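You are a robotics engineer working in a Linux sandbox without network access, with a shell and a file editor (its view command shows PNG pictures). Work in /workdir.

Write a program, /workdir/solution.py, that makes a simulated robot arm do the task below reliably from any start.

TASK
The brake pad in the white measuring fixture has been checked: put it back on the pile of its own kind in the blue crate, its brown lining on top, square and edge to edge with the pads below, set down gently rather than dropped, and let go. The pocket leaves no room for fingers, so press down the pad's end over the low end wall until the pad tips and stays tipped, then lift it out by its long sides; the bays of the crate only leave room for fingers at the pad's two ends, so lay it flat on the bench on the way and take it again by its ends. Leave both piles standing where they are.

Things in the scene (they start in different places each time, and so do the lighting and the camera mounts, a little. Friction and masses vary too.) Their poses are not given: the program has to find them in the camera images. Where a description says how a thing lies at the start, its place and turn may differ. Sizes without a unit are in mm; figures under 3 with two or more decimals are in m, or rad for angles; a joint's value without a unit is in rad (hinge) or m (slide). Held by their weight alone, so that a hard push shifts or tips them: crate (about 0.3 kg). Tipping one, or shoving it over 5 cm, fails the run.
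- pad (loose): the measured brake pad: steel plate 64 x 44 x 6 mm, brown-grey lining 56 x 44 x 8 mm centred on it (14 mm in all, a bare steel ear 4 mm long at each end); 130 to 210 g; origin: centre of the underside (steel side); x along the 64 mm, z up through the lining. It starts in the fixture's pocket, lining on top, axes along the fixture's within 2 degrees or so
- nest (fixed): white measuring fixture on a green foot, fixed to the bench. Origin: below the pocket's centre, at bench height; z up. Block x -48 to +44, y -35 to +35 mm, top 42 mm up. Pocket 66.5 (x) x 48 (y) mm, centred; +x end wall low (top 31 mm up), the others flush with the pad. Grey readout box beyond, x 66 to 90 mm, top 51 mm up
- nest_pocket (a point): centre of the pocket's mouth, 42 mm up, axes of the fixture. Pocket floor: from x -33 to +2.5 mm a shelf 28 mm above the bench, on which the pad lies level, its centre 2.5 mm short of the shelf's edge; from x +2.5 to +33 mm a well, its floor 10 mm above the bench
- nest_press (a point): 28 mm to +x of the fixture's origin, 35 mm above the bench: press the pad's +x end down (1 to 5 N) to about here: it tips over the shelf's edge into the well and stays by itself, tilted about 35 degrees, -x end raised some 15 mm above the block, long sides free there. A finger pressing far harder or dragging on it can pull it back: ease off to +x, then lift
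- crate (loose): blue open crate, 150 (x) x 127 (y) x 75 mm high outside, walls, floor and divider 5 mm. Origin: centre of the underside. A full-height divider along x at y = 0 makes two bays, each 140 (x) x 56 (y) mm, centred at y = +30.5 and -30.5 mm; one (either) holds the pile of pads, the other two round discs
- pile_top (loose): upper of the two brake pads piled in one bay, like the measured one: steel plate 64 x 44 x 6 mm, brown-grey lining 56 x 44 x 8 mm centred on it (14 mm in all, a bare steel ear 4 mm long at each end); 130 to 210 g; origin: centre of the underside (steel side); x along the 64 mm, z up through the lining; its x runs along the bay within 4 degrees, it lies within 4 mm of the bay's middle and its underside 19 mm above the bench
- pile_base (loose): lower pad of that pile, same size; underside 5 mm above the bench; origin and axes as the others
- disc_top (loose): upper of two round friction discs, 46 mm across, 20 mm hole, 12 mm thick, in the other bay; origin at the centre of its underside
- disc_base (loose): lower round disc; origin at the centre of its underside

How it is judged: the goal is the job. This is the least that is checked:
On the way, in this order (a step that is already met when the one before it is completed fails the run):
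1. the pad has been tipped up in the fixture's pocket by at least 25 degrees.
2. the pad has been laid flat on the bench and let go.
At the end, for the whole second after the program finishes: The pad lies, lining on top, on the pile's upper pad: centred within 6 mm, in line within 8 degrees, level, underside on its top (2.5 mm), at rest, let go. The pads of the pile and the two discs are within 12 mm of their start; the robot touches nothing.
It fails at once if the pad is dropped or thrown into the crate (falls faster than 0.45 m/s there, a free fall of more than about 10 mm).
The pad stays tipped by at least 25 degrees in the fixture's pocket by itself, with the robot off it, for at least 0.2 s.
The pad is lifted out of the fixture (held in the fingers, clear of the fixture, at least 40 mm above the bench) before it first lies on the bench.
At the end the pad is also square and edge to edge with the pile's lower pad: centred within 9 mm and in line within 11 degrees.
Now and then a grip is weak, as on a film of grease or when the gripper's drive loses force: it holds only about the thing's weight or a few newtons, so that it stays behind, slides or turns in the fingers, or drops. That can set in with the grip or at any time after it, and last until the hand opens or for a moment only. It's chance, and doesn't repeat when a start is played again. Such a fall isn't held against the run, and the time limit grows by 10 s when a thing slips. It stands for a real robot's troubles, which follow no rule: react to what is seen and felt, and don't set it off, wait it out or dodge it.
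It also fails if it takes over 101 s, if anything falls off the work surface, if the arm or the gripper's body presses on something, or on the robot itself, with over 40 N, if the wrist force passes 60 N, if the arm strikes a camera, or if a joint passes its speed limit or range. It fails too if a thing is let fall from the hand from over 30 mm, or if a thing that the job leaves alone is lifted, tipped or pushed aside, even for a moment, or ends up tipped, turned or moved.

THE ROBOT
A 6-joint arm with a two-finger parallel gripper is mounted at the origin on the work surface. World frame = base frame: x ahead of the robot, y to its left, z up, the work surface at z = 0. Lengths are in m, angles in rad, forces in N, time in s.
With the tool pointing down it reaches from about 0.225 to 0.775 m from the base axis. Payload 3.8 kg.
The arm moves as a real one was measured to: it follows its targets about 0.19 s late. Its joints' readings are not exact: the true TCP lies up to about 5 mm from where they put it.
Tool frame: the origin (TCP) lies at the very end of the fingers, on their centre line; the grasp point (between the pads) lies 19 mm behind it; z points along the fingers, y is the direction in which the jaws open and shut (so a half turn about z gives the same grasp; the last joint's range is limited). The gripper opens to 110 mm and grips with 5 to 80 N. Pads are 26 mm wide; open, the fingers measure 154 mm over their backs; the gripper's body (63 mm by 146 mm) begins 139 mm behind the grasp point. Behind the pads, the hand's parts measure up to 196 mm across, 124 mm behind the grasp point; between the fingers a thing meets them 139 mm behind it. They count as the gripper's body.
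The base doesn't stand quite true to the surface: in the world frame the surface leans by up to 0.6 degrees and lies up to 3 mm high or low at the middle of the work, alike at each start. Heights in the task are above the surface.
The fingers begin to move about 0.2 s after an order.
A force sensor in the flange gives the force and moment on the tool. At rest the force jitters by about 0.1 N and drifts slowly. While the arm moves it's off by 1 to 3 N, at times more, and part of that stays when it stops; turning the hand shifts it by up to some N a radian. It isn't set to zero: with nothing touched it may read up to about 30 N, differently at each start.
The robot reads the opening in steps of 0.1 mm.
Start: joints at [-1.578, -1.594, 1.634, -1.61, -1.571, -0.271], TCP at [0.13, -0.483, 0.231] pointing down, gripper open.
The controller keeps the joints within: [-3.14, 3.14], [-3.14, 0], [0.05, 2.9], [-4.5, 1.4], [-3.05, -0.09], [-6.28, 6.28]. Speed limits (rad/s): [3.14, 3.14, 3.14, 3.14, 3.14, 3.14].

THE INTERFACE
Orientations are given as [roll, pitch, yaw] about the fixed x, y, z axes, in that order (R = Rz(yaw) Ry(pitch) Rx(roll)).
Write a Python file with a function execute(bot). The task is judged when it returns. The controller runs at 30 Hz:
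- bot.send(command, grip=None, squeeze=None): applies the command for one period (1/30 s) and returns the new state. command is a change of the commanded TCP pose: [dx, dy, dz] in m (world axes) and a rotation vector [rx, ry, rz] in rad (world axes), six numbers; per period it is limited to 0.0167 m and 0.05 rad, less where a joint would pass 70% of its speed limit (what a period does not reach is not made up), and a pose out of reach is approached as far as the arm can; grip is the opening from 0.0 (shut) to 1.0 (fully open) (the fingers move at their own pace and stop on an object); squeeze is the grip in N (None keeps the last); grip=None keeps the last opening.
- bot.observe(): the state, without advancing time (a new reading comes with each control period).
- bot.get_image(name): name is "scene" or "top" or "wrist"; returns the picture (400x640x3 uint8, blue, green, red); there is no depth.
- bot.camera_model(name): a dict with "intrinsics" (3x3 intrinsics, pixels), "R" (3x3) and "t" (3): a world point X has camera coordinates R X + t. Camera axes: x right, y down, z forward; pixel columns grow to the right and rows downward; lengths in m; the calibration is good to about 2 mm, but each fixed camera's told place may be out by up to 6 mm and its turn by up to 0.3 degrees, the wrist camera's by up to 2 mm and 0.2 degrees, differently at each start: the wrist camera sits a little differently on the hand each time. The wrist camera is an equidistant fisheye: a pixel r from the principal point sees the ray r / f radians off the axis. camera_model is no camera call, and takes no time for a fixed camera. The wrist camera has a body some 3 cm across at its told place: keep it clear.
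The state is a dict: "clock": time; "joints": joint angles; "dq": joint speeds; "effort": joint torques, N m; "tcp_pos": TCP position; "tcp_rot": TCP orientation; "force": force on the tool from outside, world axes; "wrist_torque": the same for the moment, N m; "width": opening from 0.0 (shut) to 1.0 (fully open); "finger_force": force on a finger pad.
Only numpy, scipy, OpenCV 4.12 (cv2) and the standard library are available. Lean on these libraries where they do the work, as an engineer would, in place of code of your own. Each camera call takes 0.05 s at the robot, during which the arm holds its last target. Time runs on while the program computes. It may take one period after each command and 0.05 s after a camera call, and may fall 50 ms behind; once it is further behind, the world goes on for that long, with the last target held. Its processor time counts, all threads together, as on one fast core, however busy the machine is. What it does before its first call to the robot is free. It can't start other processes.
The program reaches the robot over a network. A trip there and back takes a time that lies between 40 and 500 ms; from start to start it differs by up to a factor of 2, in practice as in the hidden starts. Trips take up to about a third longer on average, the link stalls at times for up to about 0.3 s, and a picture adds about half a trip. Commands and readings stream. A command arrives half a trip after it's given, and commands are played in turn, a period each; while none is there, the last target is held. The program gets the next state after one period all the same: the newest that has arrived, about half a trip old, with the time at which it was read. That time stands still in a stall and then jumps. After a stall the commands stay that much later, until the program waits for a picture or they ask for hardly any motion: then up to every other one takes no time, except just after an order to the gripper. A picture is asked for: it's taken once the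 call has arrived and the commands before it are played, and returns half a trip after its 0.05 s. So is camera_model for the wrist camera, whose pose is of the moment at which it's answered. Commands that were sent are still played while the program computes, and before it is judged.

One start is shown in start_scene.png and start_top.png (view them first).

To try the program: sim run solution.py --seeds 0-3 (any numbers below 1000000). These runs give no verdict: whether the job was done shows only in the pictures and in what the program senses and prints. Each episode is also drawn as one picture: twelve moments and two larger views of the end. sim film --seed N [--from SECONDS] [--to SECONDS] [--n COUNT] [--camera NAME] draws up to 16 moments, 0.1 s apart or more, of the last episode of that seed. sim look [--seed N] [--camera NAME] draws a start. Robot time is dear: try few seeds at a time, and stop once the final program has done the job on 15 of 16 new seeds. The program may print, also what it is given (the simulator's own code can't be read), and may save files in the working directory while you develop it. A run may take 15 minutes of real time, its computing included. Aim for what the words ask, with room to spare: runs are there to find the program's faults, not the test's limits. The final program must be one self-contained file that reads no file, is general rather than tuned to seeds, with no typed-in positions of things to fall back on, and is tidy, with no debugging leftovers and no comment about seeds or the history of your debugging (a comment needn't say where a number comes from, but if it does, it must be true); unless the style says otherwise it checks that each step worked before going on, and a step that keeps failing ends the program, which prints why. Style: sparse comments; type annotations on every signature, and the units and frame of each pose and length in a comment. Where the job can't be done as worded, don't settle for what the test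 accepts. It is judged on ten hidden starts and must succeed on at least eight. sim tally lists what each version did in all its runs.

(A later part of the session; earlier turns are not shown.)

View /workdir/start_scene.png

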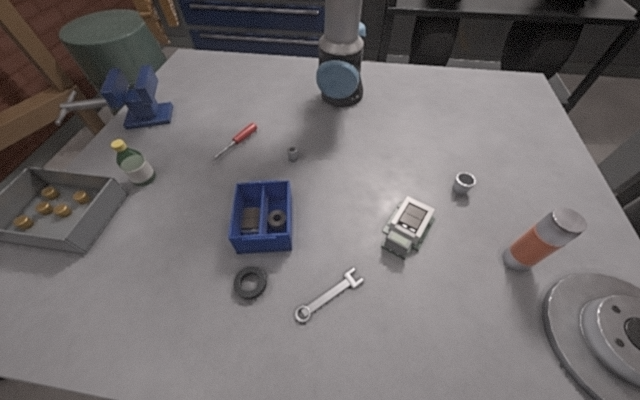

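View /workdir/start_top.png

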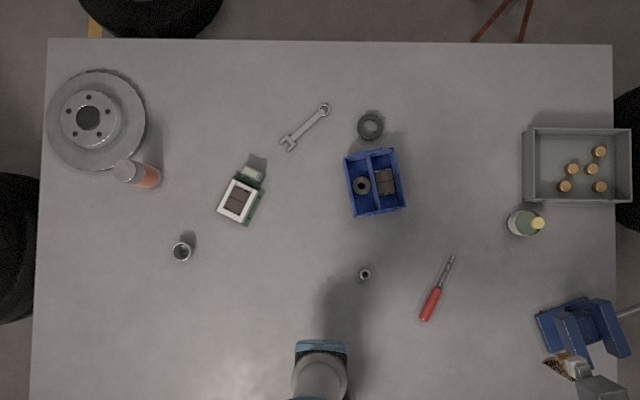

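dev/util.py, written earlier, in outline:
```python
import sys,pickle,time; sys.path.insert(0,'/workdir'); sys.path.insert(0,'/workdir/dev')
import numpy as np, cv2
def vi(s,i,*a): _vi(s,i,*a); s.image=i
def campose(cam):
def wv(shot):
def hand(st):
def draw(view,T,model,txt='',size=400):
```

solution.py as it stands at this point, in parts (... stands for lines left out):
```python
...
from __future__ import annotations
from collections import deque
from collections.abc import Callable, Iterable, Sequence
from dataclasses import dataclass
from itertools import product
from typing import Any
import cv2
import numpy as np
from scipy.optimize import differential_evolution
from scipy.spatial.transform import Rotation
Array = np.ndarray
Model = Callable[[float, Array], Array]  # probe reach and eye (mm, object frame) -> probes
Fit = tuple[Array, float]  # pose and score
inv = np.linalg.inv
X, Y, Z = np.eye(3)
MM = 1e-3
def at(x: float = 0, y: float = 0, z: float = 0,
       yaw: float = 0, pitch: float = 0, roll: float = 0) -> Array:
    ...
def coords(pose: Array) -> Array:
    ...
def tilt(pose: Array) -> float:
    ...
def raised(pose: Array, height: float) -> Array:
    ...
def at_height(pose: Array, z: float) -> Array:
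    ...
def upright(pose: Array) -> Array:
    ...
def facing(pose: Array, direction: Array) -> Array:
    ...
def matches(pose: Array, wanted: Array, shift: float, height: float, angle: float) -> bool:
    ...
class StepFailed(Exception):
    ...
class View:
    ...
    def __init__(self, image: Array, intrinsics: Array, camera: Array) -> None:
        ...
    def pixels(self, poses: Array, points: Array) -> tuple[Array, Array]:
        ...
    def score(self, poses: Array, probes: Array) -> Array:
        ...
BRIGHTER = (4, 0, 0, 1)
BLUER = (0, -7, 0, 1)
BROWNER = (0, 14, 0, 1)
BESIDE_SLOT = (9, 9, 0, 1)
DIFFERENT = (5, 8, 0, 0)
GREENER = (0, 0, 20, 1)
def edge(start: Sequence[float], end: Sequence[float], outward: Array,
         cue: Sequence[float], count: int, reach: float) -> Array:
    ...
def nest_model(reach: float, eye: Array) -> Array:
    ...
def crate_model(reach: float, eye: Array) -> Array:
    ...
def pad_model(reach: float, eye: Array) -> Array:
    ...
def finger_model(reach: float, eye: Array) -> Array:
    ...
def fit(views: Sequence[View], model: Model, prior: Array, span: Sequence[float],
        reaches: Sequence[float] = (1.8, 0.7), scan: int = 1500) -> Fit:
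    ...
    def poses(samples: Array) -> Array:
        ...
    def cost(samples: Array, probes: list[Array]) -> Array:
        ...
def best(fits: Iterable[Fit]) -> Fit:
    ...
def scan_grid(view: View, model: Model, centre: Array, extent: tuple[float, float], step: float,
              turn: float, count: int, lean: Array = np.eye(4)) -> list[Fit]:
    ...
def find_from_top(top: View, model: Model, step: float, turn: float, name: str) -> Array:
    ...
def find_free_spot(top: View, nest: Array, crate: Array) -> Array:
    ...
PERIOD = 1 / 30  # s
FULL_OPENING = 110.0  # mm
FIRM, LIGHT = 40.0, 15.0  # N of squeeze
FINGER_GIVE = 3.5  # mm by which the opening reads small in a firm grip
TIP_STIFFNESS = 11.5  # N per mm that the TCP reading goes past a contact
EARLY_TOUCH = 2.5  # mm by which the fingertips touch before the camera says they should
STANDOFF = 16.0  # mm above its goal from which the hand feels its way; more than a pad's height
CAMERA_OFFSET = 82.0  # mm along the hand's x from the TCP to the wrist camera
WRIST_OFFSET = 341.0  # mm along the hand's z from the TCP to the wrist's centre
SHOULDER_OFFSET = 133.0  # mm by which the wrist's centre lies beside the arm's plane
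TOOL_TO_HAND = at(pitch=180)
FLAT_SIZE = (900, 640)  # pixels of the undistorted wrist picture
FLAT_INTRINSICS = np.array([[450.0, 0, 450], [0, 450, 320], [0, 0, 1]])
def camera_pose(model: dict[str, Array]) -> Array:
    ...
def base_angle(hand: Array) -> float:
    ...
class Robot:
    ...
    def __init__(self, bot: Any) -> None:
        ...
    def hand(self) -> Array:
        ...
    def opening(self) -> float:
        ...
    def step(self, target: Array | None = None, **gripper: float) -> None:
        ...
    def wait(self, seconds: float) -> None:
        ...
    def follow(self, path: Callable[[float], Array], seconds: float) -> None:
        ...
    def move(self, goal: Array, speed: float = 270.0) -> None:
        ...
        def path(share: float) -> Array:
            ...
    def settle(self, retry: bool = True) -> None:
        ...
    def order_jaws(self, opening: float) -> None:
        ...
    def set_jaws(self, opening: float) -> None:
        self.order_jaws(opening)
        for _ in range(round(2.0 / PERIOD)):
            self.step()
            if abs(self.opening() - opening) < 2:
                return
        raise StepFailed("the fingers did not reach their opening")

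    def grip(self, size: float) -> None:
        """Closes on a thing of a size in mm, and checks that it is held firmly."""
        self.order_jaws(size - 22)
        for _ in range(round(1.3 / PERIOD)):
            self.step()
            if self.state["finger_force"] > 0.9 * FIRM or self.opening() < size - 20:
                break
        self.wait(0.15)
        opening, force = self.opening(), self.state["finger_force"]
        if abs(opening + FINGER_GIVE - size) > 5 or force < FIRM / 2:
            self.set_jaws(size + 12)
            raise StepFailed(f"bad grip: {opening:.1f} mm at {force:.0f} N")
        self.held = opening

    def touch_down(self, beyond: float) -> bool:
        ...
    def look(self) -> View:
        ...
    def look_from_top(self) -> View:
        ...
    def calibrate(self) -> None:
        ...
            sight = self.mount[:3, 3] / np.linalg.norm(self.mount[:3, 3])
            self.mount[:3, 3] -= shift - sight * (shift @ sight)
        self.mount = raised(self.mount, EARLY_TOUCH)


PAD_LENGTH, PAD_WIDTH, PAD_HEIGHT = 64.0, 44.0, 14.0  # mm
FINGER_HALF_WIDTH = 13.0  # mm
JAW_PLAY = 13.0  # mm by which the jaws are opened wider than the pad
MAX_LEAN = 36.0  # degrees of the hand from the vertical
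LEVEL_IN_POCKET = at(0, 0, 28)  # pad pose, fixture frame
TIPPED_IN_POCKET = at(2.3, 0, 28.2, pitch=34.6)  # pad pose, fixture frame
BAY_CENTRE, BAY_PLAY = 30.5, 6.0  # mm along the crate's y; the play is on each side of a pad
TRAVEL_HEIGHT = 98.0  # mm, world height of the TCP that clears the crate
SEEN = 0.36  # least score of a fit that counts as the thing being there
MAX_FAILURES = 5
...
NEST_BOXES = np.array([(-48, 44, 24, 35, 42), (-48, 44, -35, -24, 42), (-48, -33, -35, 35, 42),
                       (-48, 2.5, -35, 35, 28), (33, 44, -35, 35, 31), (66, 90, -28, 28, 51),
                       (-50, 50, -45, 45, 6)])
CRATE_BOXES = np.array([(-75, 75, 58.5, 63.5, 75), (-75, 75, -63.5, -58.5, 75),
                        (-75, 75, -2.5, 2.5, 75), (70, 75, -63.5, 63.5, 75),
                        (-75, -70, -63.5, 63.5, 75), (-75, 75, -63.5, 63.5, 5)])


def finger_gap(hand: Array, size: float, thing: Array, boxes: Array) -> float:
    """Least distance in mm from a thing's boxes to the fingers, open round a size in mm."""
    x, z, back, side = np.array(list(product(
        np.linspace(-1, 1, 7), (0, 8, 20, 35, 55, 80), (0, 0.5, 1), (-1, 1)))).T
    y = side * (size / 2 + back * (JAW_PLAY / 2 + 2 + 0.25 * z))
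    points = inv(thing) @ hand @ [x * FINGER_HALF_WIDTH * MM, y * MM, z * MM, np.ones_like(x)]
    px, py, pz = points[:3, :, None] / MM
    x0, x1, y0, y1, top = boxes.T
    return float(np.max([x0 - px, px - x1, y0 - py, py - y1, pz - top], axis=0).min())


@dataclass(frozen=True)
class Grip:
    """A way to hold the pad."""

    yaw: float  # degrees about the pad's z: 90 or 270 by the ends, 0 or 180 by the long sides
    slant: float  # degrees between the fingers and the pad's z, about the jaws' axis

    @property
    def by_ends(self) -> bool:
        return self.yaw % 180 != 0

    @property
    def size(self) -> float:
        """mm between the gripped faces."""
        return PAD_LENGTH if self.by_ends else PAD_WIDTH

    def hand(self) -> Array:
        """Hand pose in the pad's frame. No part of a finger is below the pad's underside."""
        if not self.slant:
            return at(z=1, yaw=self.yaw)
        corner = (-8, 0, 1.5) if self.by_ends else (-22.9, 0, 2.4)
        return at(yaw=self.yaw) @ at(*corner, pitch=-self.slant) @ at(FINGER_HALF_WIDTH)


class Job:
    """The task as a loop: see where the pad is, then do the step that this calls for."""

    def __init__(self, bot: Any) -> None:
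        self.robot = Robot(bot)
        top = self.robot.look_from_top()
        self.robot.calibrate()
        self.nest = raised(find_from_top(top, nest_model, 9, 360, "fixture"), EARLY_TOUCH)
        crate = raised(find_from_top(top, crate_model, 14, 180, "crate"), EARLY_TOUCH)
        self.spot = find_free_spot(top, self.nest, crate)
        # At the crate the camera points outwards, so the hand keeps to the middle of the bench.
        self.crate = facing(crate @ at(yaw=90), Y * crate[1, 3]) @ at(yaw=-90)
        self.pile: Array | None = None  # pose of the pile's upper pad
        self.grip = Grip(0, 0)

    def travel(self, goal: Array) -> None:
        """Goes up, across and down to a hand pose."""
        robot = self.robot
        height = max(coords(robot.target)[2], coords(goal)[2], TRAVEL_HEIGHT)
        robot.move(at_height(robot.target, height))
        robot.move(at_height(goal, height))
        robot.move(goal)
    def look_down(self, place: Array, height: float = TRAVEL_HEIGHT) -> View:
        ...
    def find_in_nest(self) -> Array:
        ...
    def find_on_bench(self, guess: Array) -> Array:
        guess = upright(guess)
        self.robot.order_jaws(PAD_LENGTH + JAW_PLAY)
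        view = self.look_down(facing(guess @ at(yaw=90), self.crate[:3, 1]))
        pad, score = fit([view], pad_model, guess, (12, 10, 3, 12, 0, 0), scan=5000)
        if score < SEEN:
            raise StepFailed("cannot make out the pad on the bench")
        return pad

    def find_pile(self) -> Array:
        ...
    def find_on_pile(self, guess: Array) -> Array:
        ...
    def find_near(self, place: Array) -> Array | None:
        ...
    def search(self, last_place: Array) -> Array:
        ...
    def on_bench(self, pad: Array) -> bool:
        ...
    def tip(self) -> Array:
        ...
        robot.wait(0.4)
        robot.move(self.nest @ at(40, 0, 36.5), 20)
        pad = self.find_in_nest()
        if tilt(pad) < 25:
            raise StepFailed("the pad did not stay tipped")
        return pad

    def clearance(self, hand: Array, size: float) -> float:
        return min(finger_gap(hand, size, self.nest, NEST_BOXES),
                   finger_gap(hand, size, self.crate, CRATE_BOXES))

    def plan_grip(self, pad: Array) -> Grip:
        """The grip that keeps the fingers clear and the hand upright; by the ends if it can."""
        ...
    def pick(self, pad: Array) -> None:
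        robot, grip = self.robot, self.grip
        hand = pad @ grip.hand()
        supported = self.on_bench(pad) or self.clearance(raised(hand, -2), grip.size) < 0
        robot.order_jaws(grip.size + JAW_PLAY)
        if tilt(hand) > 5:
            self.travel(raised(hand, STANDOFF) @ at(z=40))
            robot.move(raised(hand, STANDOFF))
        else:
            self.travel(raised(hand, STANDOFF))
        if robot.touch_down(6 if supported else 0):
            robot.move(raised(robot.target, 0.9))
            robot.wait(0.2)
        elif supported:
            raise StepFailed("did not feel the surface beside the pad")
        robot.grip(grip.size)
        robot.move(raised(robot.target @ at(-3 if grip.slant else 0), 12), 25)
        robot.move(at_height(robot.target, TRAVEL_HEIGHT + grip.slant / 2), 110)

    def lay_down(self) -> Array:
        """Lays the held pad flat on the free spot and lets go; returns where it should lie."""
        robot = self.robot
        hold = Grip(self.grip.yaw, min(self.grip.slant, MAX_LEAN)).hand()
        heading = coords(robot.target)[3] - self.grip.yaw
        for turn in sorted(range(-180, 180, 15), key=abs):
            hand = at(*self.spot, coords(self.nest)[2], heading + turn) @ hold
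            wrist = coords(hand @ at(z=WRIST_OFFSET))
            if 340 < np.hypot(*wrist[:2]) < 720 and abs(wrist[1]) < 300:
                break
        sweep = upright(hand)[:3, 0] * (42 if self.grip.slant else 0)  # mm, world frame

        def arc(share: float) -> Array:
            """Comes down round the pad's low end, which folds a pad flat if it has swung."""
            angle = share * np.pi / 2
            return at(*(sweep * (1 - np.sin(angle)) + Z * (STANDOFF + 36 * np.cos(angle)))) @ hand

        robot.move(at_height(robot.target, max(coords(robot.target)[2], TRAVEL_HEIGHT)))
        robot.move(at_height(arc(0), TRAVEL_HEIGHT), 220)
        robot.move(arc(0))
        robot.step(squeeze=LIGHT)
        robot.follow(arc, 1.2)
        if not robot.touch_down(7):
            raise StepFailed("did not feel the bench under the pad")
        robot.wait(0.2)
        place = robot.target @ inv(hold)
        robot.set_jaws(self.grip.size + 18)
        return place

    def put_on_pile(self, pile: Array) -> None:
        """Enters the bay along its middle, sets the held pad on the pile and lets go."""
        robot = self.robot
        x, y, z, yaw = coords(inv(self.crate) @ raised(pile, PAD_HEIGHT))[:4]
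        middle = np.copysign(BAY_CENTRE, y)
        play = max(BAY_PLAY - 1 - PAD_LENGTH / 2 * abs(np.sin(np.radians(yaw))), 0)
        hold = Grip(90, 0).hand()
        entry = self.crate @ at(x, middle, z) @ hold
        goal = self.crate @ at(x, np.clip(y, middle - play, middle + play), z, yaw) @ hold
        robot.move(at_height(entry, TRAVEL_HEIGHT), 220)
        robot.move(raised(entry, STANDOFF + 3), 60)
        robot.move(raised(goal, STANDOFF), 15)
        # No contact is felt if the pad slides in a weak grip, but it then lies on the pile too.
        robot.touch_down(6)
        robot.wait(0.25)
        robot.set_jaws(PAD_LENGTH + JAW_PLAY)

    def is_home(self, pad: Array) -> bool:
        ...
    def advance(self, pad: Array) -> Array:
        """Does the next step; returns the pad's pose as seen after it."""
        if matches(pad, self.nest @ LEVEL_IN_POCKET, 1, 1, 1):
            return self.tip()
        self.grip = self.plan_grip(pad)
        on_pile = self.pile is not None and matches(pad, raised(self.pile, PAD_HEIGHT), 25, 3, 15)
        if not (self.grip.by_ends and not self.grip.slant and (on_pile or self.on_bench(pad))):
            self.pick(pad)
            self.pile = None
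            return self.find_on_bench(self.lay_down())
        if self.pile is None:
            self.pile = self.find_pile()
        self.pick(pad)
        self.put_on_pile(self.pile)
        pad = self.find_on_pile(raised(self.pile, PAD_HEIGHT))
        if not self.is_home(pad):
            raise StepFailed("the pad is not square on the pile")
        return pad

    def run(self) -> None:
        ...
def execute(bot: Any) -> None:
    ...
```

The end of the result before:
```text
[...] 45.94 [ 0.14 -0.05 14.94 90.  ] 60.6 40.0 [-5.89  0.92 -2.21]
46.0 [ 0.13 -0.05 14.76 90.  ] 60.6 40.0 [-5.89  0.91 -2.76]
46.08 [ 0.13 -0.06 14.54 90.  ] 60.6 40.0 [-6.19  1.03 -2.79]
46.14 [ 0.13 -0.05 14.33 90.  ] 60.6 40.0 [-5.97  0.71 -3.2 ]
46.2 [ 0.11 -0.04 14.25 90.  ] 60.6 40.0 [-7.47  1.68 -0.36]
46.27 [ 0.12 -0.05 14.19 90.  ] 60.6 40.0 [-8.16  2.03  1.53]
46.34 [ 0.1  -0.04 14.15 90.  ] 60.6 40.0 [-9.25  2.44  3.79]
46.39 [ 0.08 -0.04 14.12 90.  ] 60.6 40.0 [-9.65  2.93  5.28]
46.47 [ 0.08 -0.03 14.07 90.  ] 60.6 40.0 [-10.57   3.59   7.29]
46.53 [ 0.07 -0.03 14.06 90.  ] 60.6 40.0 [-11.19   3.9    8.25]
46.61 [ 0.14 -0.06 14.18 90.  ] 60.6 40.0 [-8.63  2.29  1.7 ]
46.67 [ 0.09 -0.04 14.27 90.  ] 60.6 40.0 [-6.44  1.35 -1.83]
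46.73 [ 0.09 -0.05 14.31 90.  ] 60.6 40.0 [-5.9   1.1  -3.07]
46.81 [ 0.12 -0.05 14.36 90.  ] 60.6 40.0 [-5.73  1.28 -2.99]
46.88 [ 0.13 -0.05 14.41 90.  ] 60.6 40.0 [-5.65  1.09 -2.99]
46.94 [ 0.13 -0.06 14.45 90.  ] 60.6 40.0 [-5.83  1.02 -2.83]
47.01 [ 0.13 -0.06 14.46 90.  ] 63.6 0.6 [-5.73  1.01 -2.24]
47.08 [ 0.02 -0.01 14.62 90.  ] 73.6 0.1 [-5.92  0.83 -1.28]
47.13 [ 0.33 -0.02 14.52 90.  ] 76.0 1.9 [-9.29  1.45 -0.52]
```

```bash
cd /workdir; cat > dev/t7.py <<'E'
from util import *
np.set_printoptions(precision=2)
for f in ('18660221','18663683','18658674'):
    L=pickle.load(open(f'data/r_{f}.pkl','rb')); pile=L['job']['pile']; S=L['states']
    k=max(i for i,s in enumerate(S) if s[2] is not None)
    for st,T,h in S[k+7:k+30:2]: print(round(st['clock'],2),coords(inv(pile)@hand(st))[:4],round(st['width']*110,1),round(st['finger_force'],1),st['force'])
    C=L['job']['crate']; print(coords(inv(C)@fit([View(*L['views'][-1][:3])],crate_model,C,(5,5,3,3,0,0),(2,1))[0]))
D=pickle.load(open('data/d_459_-330.pkl','rb')); s=D['shots'][6]; v=wv(s); H=hand(s['st'])@at(0.5,1.4,2.3)
im=cv2.resize(v.image,None,fx=2,fy=2)
for z in (0,10,20,30,40,50,60,80,100):
    u,w=v.pixels(H[None],np.array([[13,y,z] for y in range(0,51,10)],float))
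    for a,b in zip(u[0],w[0]): cv2.circle(im,(int(a*2+.5),int(b*2+.5)),2,(0,0,255),-1)
cv2.imwrite('m.png',im[550:1000,500:1200])
E
OMP_NUM_THREADS=1 python3 dev/t7.py
```

View /workdir/m.png

```text
46.88 [ 0.13 -0.05 14.41 90.  ] 60.6 40.0 [-5.65  1.09 -2.99]
46.94 [ 0.13 -0.06 14.45 90.  ] 60.6 40.0 [-5.83  1.02 -2.83]
47.01 [ 0.13 -0.06 14.46 90.  ] 63.6 0.6 [-5.73  1.01 -2.24]
47.08 [ 0.02 -0.01 14.62 90.  ] 73.6 0.1 [-5.92  0.83 -1.28]
47.13 [ 0.33 -0.02 14.52 90.  ] 76.0 1.9 [-9.29  1.45 -0.52]
47.21 [ 0.39 -0.08 14.53 90.  ] 76.7 2.0 [-9.28  1.88 -0.5 ]
47.27 [ 0.4  -0.06 14.54 90.  ] 76.9 2.0 [-9.22  1.82 -0.76]
47.27 [ 0.4  -0.06 14.54 90.  ] 76.9 2.0 [-9.22  1.82 -0.76]
47.41 [ 0.5  -0.12 14.97 90.  ] 77.0 1.0 [-8.28  1.06 -2.48]
47.48 [ 0.22 -0.06 17.22 90.  ] 77.0 0.0 [-5.45  0.1  -1.61]
47.53 [-0.    0.01 19.35 90.  ] 77.0 0.0 [-6.07  0.95 -1.75]
47.61 [ 0.23 -0.09 23.32 90.  ] 77.0 0.0 [-5.32  1.38 -3.48]
[-0.69 -0.01 -0.48  0.44  0.    0.  ]
49.71 [ 0.09 -0.04 12.22 90.  ] 60.6 40.0 [-0.65  4.44 -1.6 ]
49.77 [ 0.12 -0.05 12.27 90.  ] 60.6 40.0 [-1.03  4.6  -1.69]
49.83 [ 0.13 -0.05 12.35 90.  ] 65.4 0.0 [-0.83  5.06  0.03]
49.9 [ 0.01 -0.01 12.55 90.  ] 74.1 0.0 [-1.16  5.15  0.31]
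49.97 [ 0.    0.   12.59 90.  ] 76.2 0.0 [-1.    5.02  0.18]
50.02 [ 0.   -0.01 12.6  90.  ] 76.7 0.0 [-0.85  4.93  0.25]
50.1 [ 0.01 -0.01 12.61 90.  ] 77.0 0.0 [-1.01  5.01  0.18]
50.16 [ 0.03 -0.01 12.69 90.  ] 77.0 0.0 [-0.92  5.   -0.03]
50.24 [ 0.2  -0.08 14.41 90.  ] 77.0 0.0 [-0.96  4.96 -0.54]
50.3 [ 0.29 -0.11 18.46 90.  ] 77.0 0.0 [-0.34  4.69 -1.14]
50.38 [ 0.19 -0.07 27.76 90.  ] 77.0 0.0 [-0.15  4.45 -1.02]
50.43 [-0.03  0.02 37.32 90.  ] 77.0 0.0 [-0.64  5.23  0.41]
[-0.06 -0.24  0.09 -0.01  0.    0.  ]
45.94 [-0.12 -0.04 13.79 90.  ] 60.4 40.0 [-0.3  -0.86 -1.3 ]
46.02 [-0.13 -0.02 13.81 90.  ] 60.4 40.0 [-0.1  -0.98 -1.45]
46.08 [-0.08 -0.03 13.87 90.  ] 70.0 0.0 [-0.39 -0.96  0.1 ]
46.14 [-0.01  0.   13.96 90.  ] 75.3 0.0 [-0.45 -1.5   0.02]
46.22 [-0.02 -0.   13.97 90.  ] 76.6 0.0 [-0.35 -1.27 -0.03]
46.28 [-0.02 -0.   13.98 90.  ] 76.9 0.0 [-0.4  -1.33 -0.06]
46.36 [-0.12 -0.02 14.21 90.  ] 77.0 0.0 [-0.47 -0.86 -0.52]
46.42 [-0.23 -0.08 16.19 90.  ] 77.0 0.0 [-0.41 -1.97 -1.19]
46.48 [-0.3  -0.09 20.61 90.  ] 77.0 0.0 [-0.13 -0.98 -1.48]
46.55 [-0.19 -0.06 29.03 90.  ] 77.0 0.0 [-0.44 -1.94 -1.85]
46.62 [ 0.09  0.02 41.36 90.  ] 77.0 0.0 [-0.61 -1.94 -0.03]
46.67 [ 0.28  0.09 49.85 90.  ] 77.0 0.0 [ 0.17 -1.3  -0.75]
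[ 0.03 -0.01 -0.   -0.02  0.    0.  ]
```

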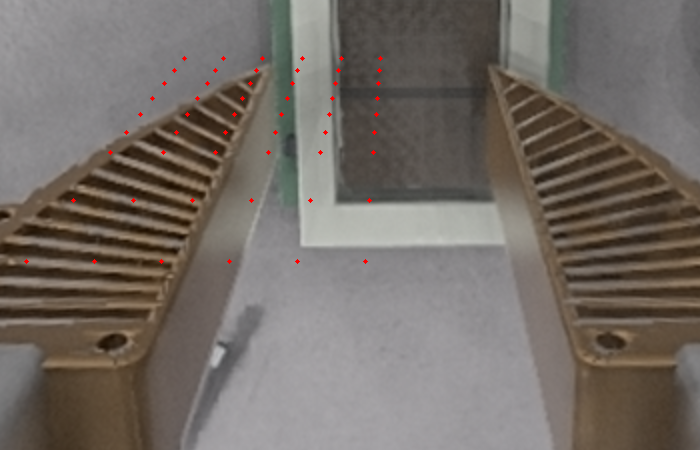

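```bash
cd /workdir; python3 - <<'E'
s=open('solution.py').read()
def rep(a,b,n=1):
    global s
    assert s.count(a)>=1,a
    s=s.replace(a,b)
rep('''JAW_PLAY = 13.0  # mm by which the jaws are opened wider than the pad
''','''FINGER_PROFILE = ((0, 30, 80), (5, 22, 30))  # mm behind the tip, and mm thick there
ROOMY, TIGHT = 13.0, 5.0  # mm by which the jaws are opened wider than the pad
''')
a=s.index('def finger_gap'); b=s.index('class Job')
s=s[:a]+'''@dataclass(frozen=True)
class Grip:
    """A way to hold the pad."""

    yaw: float  # degrees about the pad's z: 90 or 270 by the ends, 0 or 180 by the long sides
    slant: float = 0.0  # degrees between the fingers and the pad's z, about the jaws' axis
    play: float = ROOMY  # mm

    @property
    def by_ends(self) -> bool:
        return self.yaw % 180 != 0

    @property
    def fits_bay(self) -> bool:
        return self.by_ends and not self.slant

    @property
    def size(self) -> float:
        """mm between the gripped faces."""
        return PAD_LENGTH if self.by_ends else PAD_WIDTH

    def hand(self) -> Array:
        """Hand pose in the pad's frame. No part of a finger is below the pad's underside."""
        if not self.slant:
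            return at(z=1, yaw=self.yaw)
        corner = (-8, 0, 1.5) if self.by_ends else (-22.9, 0, 2.4)
        return at(yaw=self.yaw) @ at(*corner, pitch=-self.slant) @ at(FINGER_HALF_WIDTH)

    def gap(self, hand: Array, boxes: Array) -> float:
        """Least mm between boxes and the open fingers, for a hand pose in the boxes' frame."""
        x, z, back, side = np.array(list(product(
            np.linspace(-1, 1, 7), (0, 8, 20, 30, 40, 55, 80), np.linspace(0, 1, 5), (-1, 1)))).T
        y = side * (self.size / 2 + back * (self.play / 2 + np.interp(z, *FINGER_PROFILE)))
        points = hand[:3, :3] @ [x * FINGER_HALF_WIDTH, y, z] + hand[:3, 3:] / MM
        px, py, pz = points[..., None]
        x0, x1, y0, y1, top = boxes.T
        return float(np.max([x0 - px, px - x1, y0 - py, py - y1, pz - top], axis=0).min())


'''+s[b:]
a=s.index('    def clearance'); b=s.index('    def pick')
s=s[:a]+'''    def clearance(self, grip: Grip, hand: Array) -> float:
        """mm between the open fingers and the fixture or the crate."""
        return min(grip.gap(inv(self.nest) @ hand, NEST_BOXES),
                   grip.gap(inv(self.crate) @ hand, CRATE_BOXES))

    def plan_grip(self, pad: Array) -> Grip:
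        """The grip that keeps the fingers clear and the hand upright; by the ends if it can."""
        costs = {}
        for yaw, share, play in product((0, 90, 180, 270), (0, 0.5, 1), (ROOMY, TIGHT)):
            up = (pad @ at(yaw=yaw))[2, :3]
            slant = share * float(np.degrees(np.arctan2(-up[0], up[2])))
            grip = Grip(yaw, slant if slant > 10 else 0.0, play)
            hand = pad @ grip.hand()
            gap = self.clearance(grip, hand)
            ahead = self.crate[:3, 1] if grip.by_ends else X
            if tilt(hand) < MAX_LEAN and gap > -3:
                costs[grip] = (tilt(hand) / 5 + grip.slant / 15 - 2 * min(gap, 2) - play / 10
                               - 3 * grip.fits_bay - hand[:3, 0] @ ahead)
        if not costs:
            raise StepFailed("the pad lies where the fingers have no room")
        return min(costs, key=costs.__getitem__)

'''+s[b:]
rep("self.clearance(raised(hand, -2), grip.size)","self.clearance(grip, raised(hand, -2))")
rep("robot.order_jaws(grip.size + JAW_PLAY)","robot.order_jaws(grip.size + grip.play)")
rep("self.robot.order_jaws(PAD_LENGTH + JAW_PLAY)","self.robot.order_jaws(PAD_LENGTH + ROOMY)")
rep("robot.set_jaws(PAD_LENGTH + JAW_PLAY)","robot.set_jaws(PAD_LENGTH + TIGHT)")
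rep("robot.set_jaws(self.grip.size + 18)","robot.set_jaws(self.grip.size + ROOMY)")
rep("(self.grip.by_ends and not self.grip.slant and","(self.grip.fits_bay and")
rep("Grip(0, 0)","Grip(0)"); rep("Grip(90, 0)","Grip(90)")
rep("        self.order_jaws(size - 22)\n","        before = self.opening()\n        self.order_jaws(size - 22)\n")
rep("self.set_jaws(size + 12)","self.set_jaws(before)")
rep("if abs(self.opening() - opening) < 2:","if abs(self.opening() - opening) < 1.5:")
rep("        guess = upright(guess)\n","        guess = at_height(upright(guess), coords(self.nest)[2])\n")
rep("(12, 10, 3, 12, 0, 0)","(12, 10, 0, 12, 0, 0)")
open('solution.py','w').write(s)
E
cat > dev/inject.py <<'E'

# ---- development fault injection ----
class Faulty:
    def __init__(s,bot): s.bot=bot; s.order=None; s.weak=0; s.todo=list(FAULTS); s.z0=None
    def __getattr__(s,n): return getattr(s.bot,n)
    def send(s,c,grip=None,squeeze=None):
        if grip is not None: s.order=grip; s.weak=0
        r=CUR.get('r'); j=CUR.get('job')
        if s.todo and j and r.held is not None and not s.weak:
            step,ends,cond,delta,n=s.todo[0]; T=r.target
            env=dict(z=coords(T)[2],dn=np.linalg.norm((T-j.nest)[:2,3])*1e3,dc=np.linalg.norm((T-j.crate)[:2,3])*1e3,ds=np.linalg.norm(T[:2,3]*1e3-j.spot))
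            if CUR['step']==step and j.grip.by_ends==ends and eval(cond,env):
                s.todo.pop(0); s.weak=n; grip=(j.grip.size+delta)/110; print(now(),'** inject',step,cond,delta,coords(T))
        elif s.weak:
            s.weak-=1
            if not s.weak: grip=s.order
        return s.bot.send(c,grip=grip,squeeze=squeeze)
_ex2=execute
def execute(bot): _ex2(Faulty(bot))
E
cat > dev/inj.sh <<'E'
# usage: inj.sh name seed faults
(cat solution.py dev/rec.py; echo "FAULTS=$3"; cat dev/inject.py) > run_$1.py; sim run run_$1.py --seeds $2 > out_$1.txt 2>&1
E
bash dev/inj.sh A 7 "[('pick',False,'z>55',1,8),('put_on_pile',True,'ds>40',1,8)]"
bash dev/inj.sh B 8 "[('pick',False,'z>100',1,8),('put_on_pile',True,'dc<45 and z<75',1,8)]"
bash dev/inj.sh C 9 "[('lay_down',False,'dn>20',-0.1,12)]"
cat out_A.txt out_B.txt out_C.txt
```

```text
seed 7: ran (89.11 s, 3.43 s of it while the program computed)
  peaks (forces smoothed over 0.04 s; joint_speed as a share of its limit): {'wrist_N': 15.87, 'joint_speed': 0.5}
  printed:
    0.6 fit finger_model [ 131.3 -484.1  233.7  -74.9    0.    -0. ] d [1.6 0.5 2.6 0.  0.  0. ] 0.56
    6.3 fit nest_model [530.9 277.8   5.6  32.1   0.    0. ] d [-1.2  0.2  3.1  0.5  0.   0. ] 0.67
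    6.3 fit pad_model [531.5 276.6  34.6  33.    0.    0. ] d [-0.  -1.4  1.   0.9  0.   0. ] 0.5
    6.3 fit pad_model [532.5 275.9  36.3  30.5  37.4  -0.9] d [-3.  -2.4  1.  -1.2  2.8  0. ] 0.23
    6.3 >> tip 
    11.9 fit nest_model [531.  277.7   5.   32.1   0.    0. ] d [ 0.1 -0.1 -0.5  0.   0.   0. ] 0.66
    11.9 fit pad_model [533.  276.5  33.6  31.2   0.    0. ] d [ 1.  -2.1  0.6 -0.9  0.   0. ] 0.3
    11.9 fit pad_model [534.2 277.2  34.3  30.6  33.6  -0.8] d [-0.5 -2.1  0.9 -1.2 -1.   0. ] 0.43
    11.9 >> pick Grip(yaw=0, slant=34.6, play=13.0)
    17.1 touch True from 64.2 late by 1.2
    18.2 ** inject pick z>55 1 [527.5 275.5  55.8  32.1   0.    0. ]
    At 18.9 s: the pad slipped out of the fingers
    19.0 >> search 
    22.1 fit pad_model [511.  266.5  43.3  29.2  27.8  -6.9] d [-5.7 -1.4  3.3 -2.8 27.8 -6.9] 0.52
    22.1 fit pad_model [511.9 265.1  46.8  31.3  28.   -1.4] d [-1.4 -2.   2.9  1.8  0.   4.6] 0.39
    22.1 >> pick Grip(yaw=0, slant=28.015354867538097, play=13.0)
    27.0 touch False from 75.6 late by 0.0
    At 28.3 s: bad grip: 22.1 mm at 0 N
    28.6 >> search 
    31.9 fit pad_model [532.4 281.2  32.3  32.5  28.    0.6] d [-10.   -0.1  22.3   0.4  28.    0.6] 0.59
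    31.9 fit pad_model [531.7 279.4  33.8  31.2  35.4  -1.3] d [-2.1 -1.1  0.7 -1.2  7.4 -1.4] 0.43
    33.6 fit nest_model [531.  277.8   5.4  31.9   0.    0. ] d [ 0.   0.1  0.4 -0.2  0.   0. ] 0.66
    33.6 fit pad_model [533.3 276.9  34.3  31.    0.    0. ] d [ 1.5 -2.1  1.  -0.9  0.   0. ] 0.3
    33.6 fit pad_model [532.7 279.3  34.8  30.6  32.6  -0.7] d [-0.8  0.3  1.  -1.  -2.  -0. ] 0.42
    33.6 >> pick Grip(yaw=0, slant=34.60000000000001, play=13.0)
    38.8 touch True from 64.6 late by 1.5
    40.6 >> lay_down 
    48.0 touch True from 31.2 late by 2.2
    52.3 fit pad_model [496.4   5.5   5.4  46.9   0.    0. ] d [ 1.3  0.7  0.  -0.   0.   0. ] 0.49
    54.5 fit crate_model [ 414.8 -298.6    5.3  163.9    0.     0. ] d [ 1.7 -0.2  2.8  0.1  0.   0. ] 0.71
    54.5 fit pad_model [ 402.9 -330.2   25.1  163.8    0.     0. ] d [ 2.8  3.1  0.8 -0.1  0.   0. ] 0.65
    54.5 fit pad_model [ 413.8 -273.1   23.3  165.3    0.     0. ] d [ 8.1  6.2 -1.   1.4  0.   0. ] 0.34
    54.5 >> pick Grip(yaw=270, slant=0.0, play=13.0)
    61.2 touch True from 22.4 late by 2.1
    63.3 >> put_on_pile 
    63.7 ** inject put_on_pile ds>40 1 [484.9 -35.8  98.  -51.    0.    0. ]
    At 64.5 s: the pad slipped out of the fingers
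    64.5 >> search 
    68.7 fit pad_model [470.6 -83.9  10.7  38.7   9.2   6.6] d [-1.  -1.2  0.4  6.8  9.2  6.6] 0.56
    68.7 fit pad_model [472.4 -82.6   6.3  37.5   4.2   1.3] d [ 2.9 -0.6 -3.9 -0.7 -5.  -5.1] 0.42
    71.2 fit pad_model [475.9 -82.3   5.4  36.8   0.    0. ] d [ 3.  -1.9  0.  -0.6  0.   0. ] 0.46
    71.2 >> pick Grip(yaw=270, slant=0.0, play=13.0)
    76.8 touch True from 22.4 late by 2.2
    78.8 >> put_on_pile 
    85.0 touch True from 56.1 late by 1.3
    87.6 fit pad_model [ 404.  -330.7   40.   163.9    0.     0. ] d [-1.2  0.2  1.   0.1  0.   0. ] 0.66
    Done: the pad lies square on the pile.
    data/r_18936030.pkl 87.6 spot [496.   4.]
seed 7 drawn, picture: /workdir/pics/film_12_7.png
1 run
seed 8: stopped at 28.94 s: the force at the wrist passed 60 N (28.94 s, 1.62 s of it while the program computed)
  peaks (forces smoothed over 0.04 s; joint_speed as a share of its limit): {'wrist_N': 61.56, 'joint_speed': 0.5}
  printed:
    0.5 fit finger_model [ 130.7 -482.3  233.   -74.9   -0.     0. ] d [-0.3  0.4  1.9  0.   0.  -0. ] 0.56
    5.8 fit nest_model [395.9 227.    5.2  13.2   0.    0. ] d [-0.1  0.1  2.7  0.6  0.   0. ] 0.64
    5.8 fit pad_model [396.2 225.3  34.1  12.5   0.    0. ] d [-0.1 -1.8  0.9 -0.6  0.   0. ] 0.5
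    5.8 fit pad_model [395.9 224.7  34.7  11.1  37.6  -1.2] d [-3.1 -2.2 -0.6 -1.7  3.   0. ] 0.22
    5.8 >> tip 
    11.3 fit nest_model [395.8 227.    5.1  13.2   0.    0. ] d [-0.1 -0.1 -0.1 -0.   0.   0. ] 0.61
    11.3 fit pad_model [397.4 225.8  32.1  16.3   0.    0. ] d [ 1.3 -1.5 -1.   3.1  0.   0. ] 0.25
    11.3 fit pad_model [398.2 227.3  33.7  13.3  36.7   0.1] d [-0.1 -0.2  0.4  0.1  2.1  0. ] 0.49
    11.3 >> pick Grip(yaw=0, slant=34.6, play=13.0)
    16.4 touch True from 64.3 late by 1.5
    18.1 ** inject pick z>100 1 [390.8 225.8 103.   13.2   0.    0. ]
    18.2 >> lay_down 
    At 18.8 s: the pad slipped out of the fingers
    18.9 >> search 
    22.3 fit pad_model [407.5 229.5  34.3  13.3  -5.8   1.7] d [ 1.5  0.9 -5.8  0.2 -5.8  1.7] 0.6
    22.3 fit pad_model [405.8 228.1  36.2  13.2   2.1   2.5] d [-1.7 -0.9  2.1 -0.3  7.9  0.8] 0.46
    22.3 >> pick Grip(yaw=270, slant=0.0, play=13.0)
    28.2 touch True from 53.2 late by -2.0
    data/r_18997985.pkl 28.8 spot [504. -44.]
seed 8 drawn, picture: /workdir/pics/film_13_8.png
1 run
seed 9: stopped at 101.01 s: out of time (101.01 s, 9.6 s of it while the program computed)
  peaks (forces smoothed over 0.04 s; joint_speed as a share of its limit): {'wrist_N': 8.58, 'joint_speed': 0.46}
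  printed:
    0.6 fit finger_model [ 130.  -484.4  233.3  -74.9    0.    -0. ] d [ 1.6 -0.8  2.2 -0.   0.  -0. ] 0.53
    5.1 fit nest_model [ 620.7 -172.7    5.    22.6    0.     0. ] d [-8.4 -4.5  2.5  0.4  0.   0. ] 0.57
    5.1 fit pad_model [ 620.6 -173.1   32.    20.8    0.     0. ] d [-0.2 -0.3 -1.  -1.8  0.   0. ] 0.41
    5.1 fit pad_model [ 621.2 -173.7   35.9   22.1   37.4   -0.3] d [-3.3 -1.2  1.  -0.4  2.8 -0. ] 0.2
    5.1 >> tip 
    10.5 fit nest_model [ 620.7 -172.6    4.8   22.6    0.     0. ] d [ 0.   0.1 -0.1 -0.   0.   0. ] 0.56
    10.5 fit pad_model [ 621.4 -173.1   33.8   22.7    0.     0. ] d [ 0.5 -0.8  1.   0.1  0.   0. ] 0.23
    10.5 fit pad_model [ 623.2 -172.2   34.    23.    34.7    0.2] d [-0.4 -0.6  0.9  0.4  0.1 -0. ] 0.44
    10.5 >> pick Grip(yaw=0, slant=34.6, play=13.0)
    15.7 touch True from 64.0 late by 1.6
    17.6 >> lay_down 
    17.8 ** inject lay_down dn>20 -0.1 [ 616.4 -150.5  113.    22.6   -4.7    0. ]
    At 18.7 s: the pad slipped out of the fingers
    19.0 >> search 
    22.5 fit pad_model [ 625.1 -122.7   19.9  110.4  -10.4    5.8] d [  4.4  -0.8  10.1  -8.1 -10.4   5.8] 0.32
    22.5 fit pad_model [ 624.7 -122.2   20.7  112.5  -13.1    0.5] d [ 0.8  0.3  0.6  2.3 -2.5 -4.9] 0.23
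    22.5 fit pad_model [ 678.5 -105.9   11.8   84.6   -6.3    5.4] d [ -4.9 -10.4 -28.1   2.   -6.3   5.4] 0.32
    22.5 fit pad_model [ 679.7 -106.2    6.9   82.8   -6.5    2.6] d [-0.8 -1.7 -4.7 -1.7 -0.4 -3. ] 0.25
    22.5 fit pad_model [ 679.9 -109.9   13.2   86.2   11.2   -2.9] d [-3.2 -3.9  3.4  3.6 11.2 -2.9] 0.32
    22.5 fit pad_model [ 682.2 -111.5   12.9   84.    19.8   -7.2] d [-1.3 -2.4 -0.7 -1.6  8.7 -3.9] 0.24
    22.5 fit pad_model [ 631.5 -127.8   60.9  122.4  -25.1  -12. ] d [-12.   -3.   21.1   3.8 -25.1 -12. ] 0.36
    22.5 fit pad_model [ 631.4 -129.5   57.3  121.8  -22.1  -12.3] d [-2.9  1.5 -2.4  0.1  3.1 -0.6] 0.25
    22.5 fit pad_model [ 679.  -111.9   22.7   79.5   28.5  -14.6] d [ 10.4 -11.1 -13.6  -2.8 -11.4 -12.5] 0.32
    22.5 fit pad_model [ 680.2 -113.7   19.    79.4   36.4  -10.5] d [ 0.4 -0.5 -4.3  2.   7.6  4.3] 0.24
    22.5 fit pad_model [ 686.5 -111.8   15.6  -99.   -18.8   32.3] d [ 12.  -10.4 -22.8   2.3 -23.  -10.4] 0.31
    22.5 fit pad_model [ 687.1 -112.1   12.1  -97.8  -19.5   25.7] d [-0.9 -1.3 -3.2  1.3  0.1 -6.3] 0.24
    22.5 fit pad_model [ 641.9 -118.3   44.4   52.3   14.1   58.5] d [-5.4  1.9  4.3  4.3 22.1 17.2] 0.25
    22.5 fit pad_model [ 641.  -117.9   46.9   50.8   15.8   58.5] d [-0.8  2.6  0.5 -2.2 -0.4  0.4] 0.15
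    22.5 fit pad_model [675.7 -99.4  29.8  63.3   1.4  56.4] d [  2.6 -11.3  -3.5  -6.4  -3.6  16.7] 0.32
    22.5 fit pad_model [ 678.  -100.2   28.    63.2    6.    66.4] d [ 0.3 -2.9  1.  -4.   2.4  9.9] 0.25
    27.1 fit pad_model [ 671.9 -101.5   19.9   80.8  -10.     8.9] d [ -1.4 -11.6 -19.9  -1.8 -10.    8.9] 0.3
    27.1 fit pad_model [ 675.4 -101.4   22.9   80.8   -5.4    9.2] d [ 1.1 -3.   3.3 -0.8  4.5  0.2] 0.25
    27.1 fit pad_model [ 627.9 -124.6   68.4  120.4  -23.4  -10.1] d [-11.9  -3.6  28.6   1.8 -23.4 -10.1] 0.37
    27.1 fit pad_model [ 627.9 -126.5   64.8  123.7  -19.4  -15.3] d [-2.9  1.5 -2.5  3.8  3.4 -3.9] 0.25
    27.1 fit pad_model [671.  -61.4  20.6  79.9  15.1 -24.4] d [ -4.2  -4.1 -19.2  -2.7  15.1 -24.4] 0.24
    27.1 fit pad_model [672.1 -62.2  15.6  79.7  12.8 -32.2] d [ 0.7  1.  -5.  -1.1 -2.  -7.7] 0.19
    27.1 fit pad_model [678.9 -64.   24.6  83.2  25.4   0.3] d [-4.7  3.9 14.8  0.6 25.4  0.3] 0.24
    27.1 fit pad_model [678.9 -65.4  19.7  87.2  25.2  11.9] d [ 0.9 -0.2 -5.   3.5 -0.   9.9] 0.18
    27.1 fit pad_model [ 626.1 -127.4   66.1  -49.4   17.1   23. ] d [ 12.   12.   24.2 -11.1  13.  -18.3] 0.35
    27.1 fit pad_model [ 627.9 -128.2   61.6  -51.3   17.3   21.8] d [ 3.  -0.7 -3.8 -1.8 -0.5 -0.6] 0.25
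    27.1 fit pad_model [ 627.3 -126.    66.8   82.8  -12.9   37. ] d [-10.8  11.7  25.4  -0.6 -17.4  -4.3] 0.34
    27.1 fit pad_model [ 623.4 -128.2   65.1   83.5  -11.1   38.6] d [-3.   2.2 -3.1 -0.5  1.9  1.8] 0.23
    27.1 fit pad_model [674.4 -98.9  32.8  68.2  -0.   47.9] d [  1.3 -12.    0.9  -1.8  -1.6   8. ] 0.32
    27.1 fit pad_model [675.2 -98.9  29.5  64.    0.8  54.3] d [ 0.4 -3.  -1.7 -3.4 -2.5  6.5] 0.23
    27.1 fit pad_model [ 655.9 -110.     3.9   81.9   16.1   15.1] d [ -3.3 -11.    1.5  -2.1  19.5 -26.9] 0.3
    27.1 fit pad_model [ 655.6 -107.4    7.2   80.6   11.1   15.5] d [ 1.6  1.6  3.6  0.1 -5.1  0.7] 0.23
    32.1 fit pad_model [ 621.9 -169.2   22.2   22.8   10.8    0.6] d [-3.6  0.1 12.3  0.2 10.8  0.6] 0.37
    32.1 fit pad_model [ 623.3 -168.1   18.5   22.5    2.3   -0.9] d [ 2.4  0.5 -3.3 -0.3 -8.5 -1.4] 0.25
    32.1 fit pad_model [ 621.9 -169.3   22.1   22.8   10.9    0.6] d [  1.    0.1 -17.7   0.2  10.9   0.6] 0.37
    32.1 fit pad_model [ 623.3 -168.    18.3   22.7    2.3   -1. ] d [ 2.4  0.5 -3.4 -0.  -8.6 -1.6] 0.25
    32.1 fit pad_model [ 624.3 -175.2   22.4   20.5    9.8   -7.5] d [  0.9   7.2 -17.4  -2.1   9.8  -7.5] 0.36
    32.1 fit pad_model [ 625.7 -173.7   16.9   22.4    1.7   -1.7] d [ 2.7  1.6 -4.9  0.8 -8.3  5.6] 0.25
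    32.1 fit pad_model [ 621.4 -168.    22.8   23.4   10.7    7.5] d [ -3.5 -12.   13.    0.8  10.7   7.5] 0.37
    32.1 fit pad_model [ 622.5 -166.7   18.2   22.9    3.4    5.8] d [ 2.3  0.2 -4.4  0.4 -7.2 -1.7] 0.25
    32.1 fit pad_model [ 625.2 -176.8   23.5 -161.2   -8.9   20.8] d [ -1.8  -7.9 -14.6  12.   -1.6 -18.7] 0.36
    32.1 fit pad_model [ 626.5 -175.4   19.4 -157.7   -1.5   10.5] d [ -2.3  -2.2  -3.2   0.7   8.2 -10. ] 0.24
    32.1 fit pad_model [ 621.1 -167.    23.1   23.7   10.3   12.5] d [ -3.4  -3.3  20.2  -5.8   8.6 -28. ] 0.36
    32.1 fit pad_model [ 622.4 -166.8   18.4   23.     3.7    5.3] d [ 2.1 -1.3 -4.3  0.8 -6.6 -7.2] 0.25
    32.1 fit pad_model [ 622.7 -171.2   22.3 -159.6  -10.2   12.6] d [  3.6   9.6   8.3   4.9  -9.2 -28. ] 0.36
    32.1 fit pad_model [ 623.4 -168.6   18.6 -157.5   -2.7    3.4] d [-2.2 -2.9 -2.8  0.4  7.8 -8.9] 0.25
    32.1 fit pad_model [ 623.3 -177.3   18.4   17.9   15.6  -19.3] d [ -2.7  -7.8   8.9  -4.9 -24.3 -16. ] 0.35
    32.1 fit pad_model [ 622.4 -176.6   17.8   21.4   17.4   -8.4] d [-0.5  1.1 -0.3  3.7  0.6 10. ] 0.24
    39.0 fit pad_model [585.9 199.9  31.   19.8  -1.6   2.6] d [-0.7  1.7 23.5  0.6 -1.6  2.6] 0.76
    39.0 fit pad_model [585.7 199.   27.9  20.   -0.2   1.7] d [-0.6 -0.9 -3.   0.2  1.4 -0.9] 0.62
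    39.0 >> pick Grip(yaw=90, slant=0.0, play=13.0)
    45.7 touch False from 44.9 late by 0.0
    At 46.8 s: bad grip: 53.1 mm at 43 N
    47.3 >> search 
    51.8 fit pad_model [585.9 197.3  30.3  20.1  -0.9  -5.5] d [ 2.7  0.4 -7.2  0.9 -0.9 -5.5] 0.75
    51.8 fit pad_model [585.4 197.8  27.3  20.4  -0.5  -1.9] d [-0.4  0.9 -2.9  0.3  0.4  3.6] 0.62
    51.8 >> pick Grip(yaw=90, slant=0.0, play=13.0)
    58.4 touch False from 44.3 late by 0.0
    At 59.6 s: bad grip: 55.2 mm at 44 N
    60.0 >> search 
    64.6 fit pad_model [586.1 197.4  30.7  20.1  -0.5  -5.8] d [-0.9 -3.2 23.2  0.9 -0.5 -5.8] 0.75
    64.6 fit pad_model [585.6 197.6  27.7  20.2   0.8  -2.7] d [-0.5  0.8 -2.9  0.2  1.3  3.1] 0.62
    64.6 >> pick Grip(yaw=90, slant=0.0, play=13.0)
    71.2 touch False from 44.7 late by 0.0
    At 72.3 s: bad grip: 53.1 mm at 45 N
    72.8 >> search 
    77.3 fit pad_model [584.4 197.2  30.   20.1  -0.7  -3.2] d [ 1.8  2.  -7.5  0.8 -0.7 -3.2] 0.75
    77.3 fit pad_model [584.1 197.   27.6  20.5  -0.1  -3. ] d [-0.4 -0.  -2.4  0.5  0.6  0.2] 0.62
    77.3 >> pick Grip(yaw=90, slant=0.0, play=5.0)
    83.9 touch False from 44.6 late by 0.0
    At 85.1 s: bad grip: 53.1 mm at 46 N
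    85.5 >> search 
    90.1 fit pad_model [583.7 197.2  30.6  20.2   0.   -1.7] d [-1.8 -2.2 23.1  1.   0.  -1.7] 0.75
    90.1 fit pad_model [583.2 197.6  27.3  20.3   1.1   1.6] d [-0.4  0.6 -3.3  0.1  1.   3.3] 0.62
    90.1 >> pick Grip(yaw=90, slant=0.0, play=5.0)
    96.6 touch False from 44.3 late by 0.0
    98.2 >> lay_down 
    data/r_19183376.pkl 100.9 spot [592.  -8.]
seed 9 drawn, picture: /workdir/pics/film_14_9.png
1 run
```

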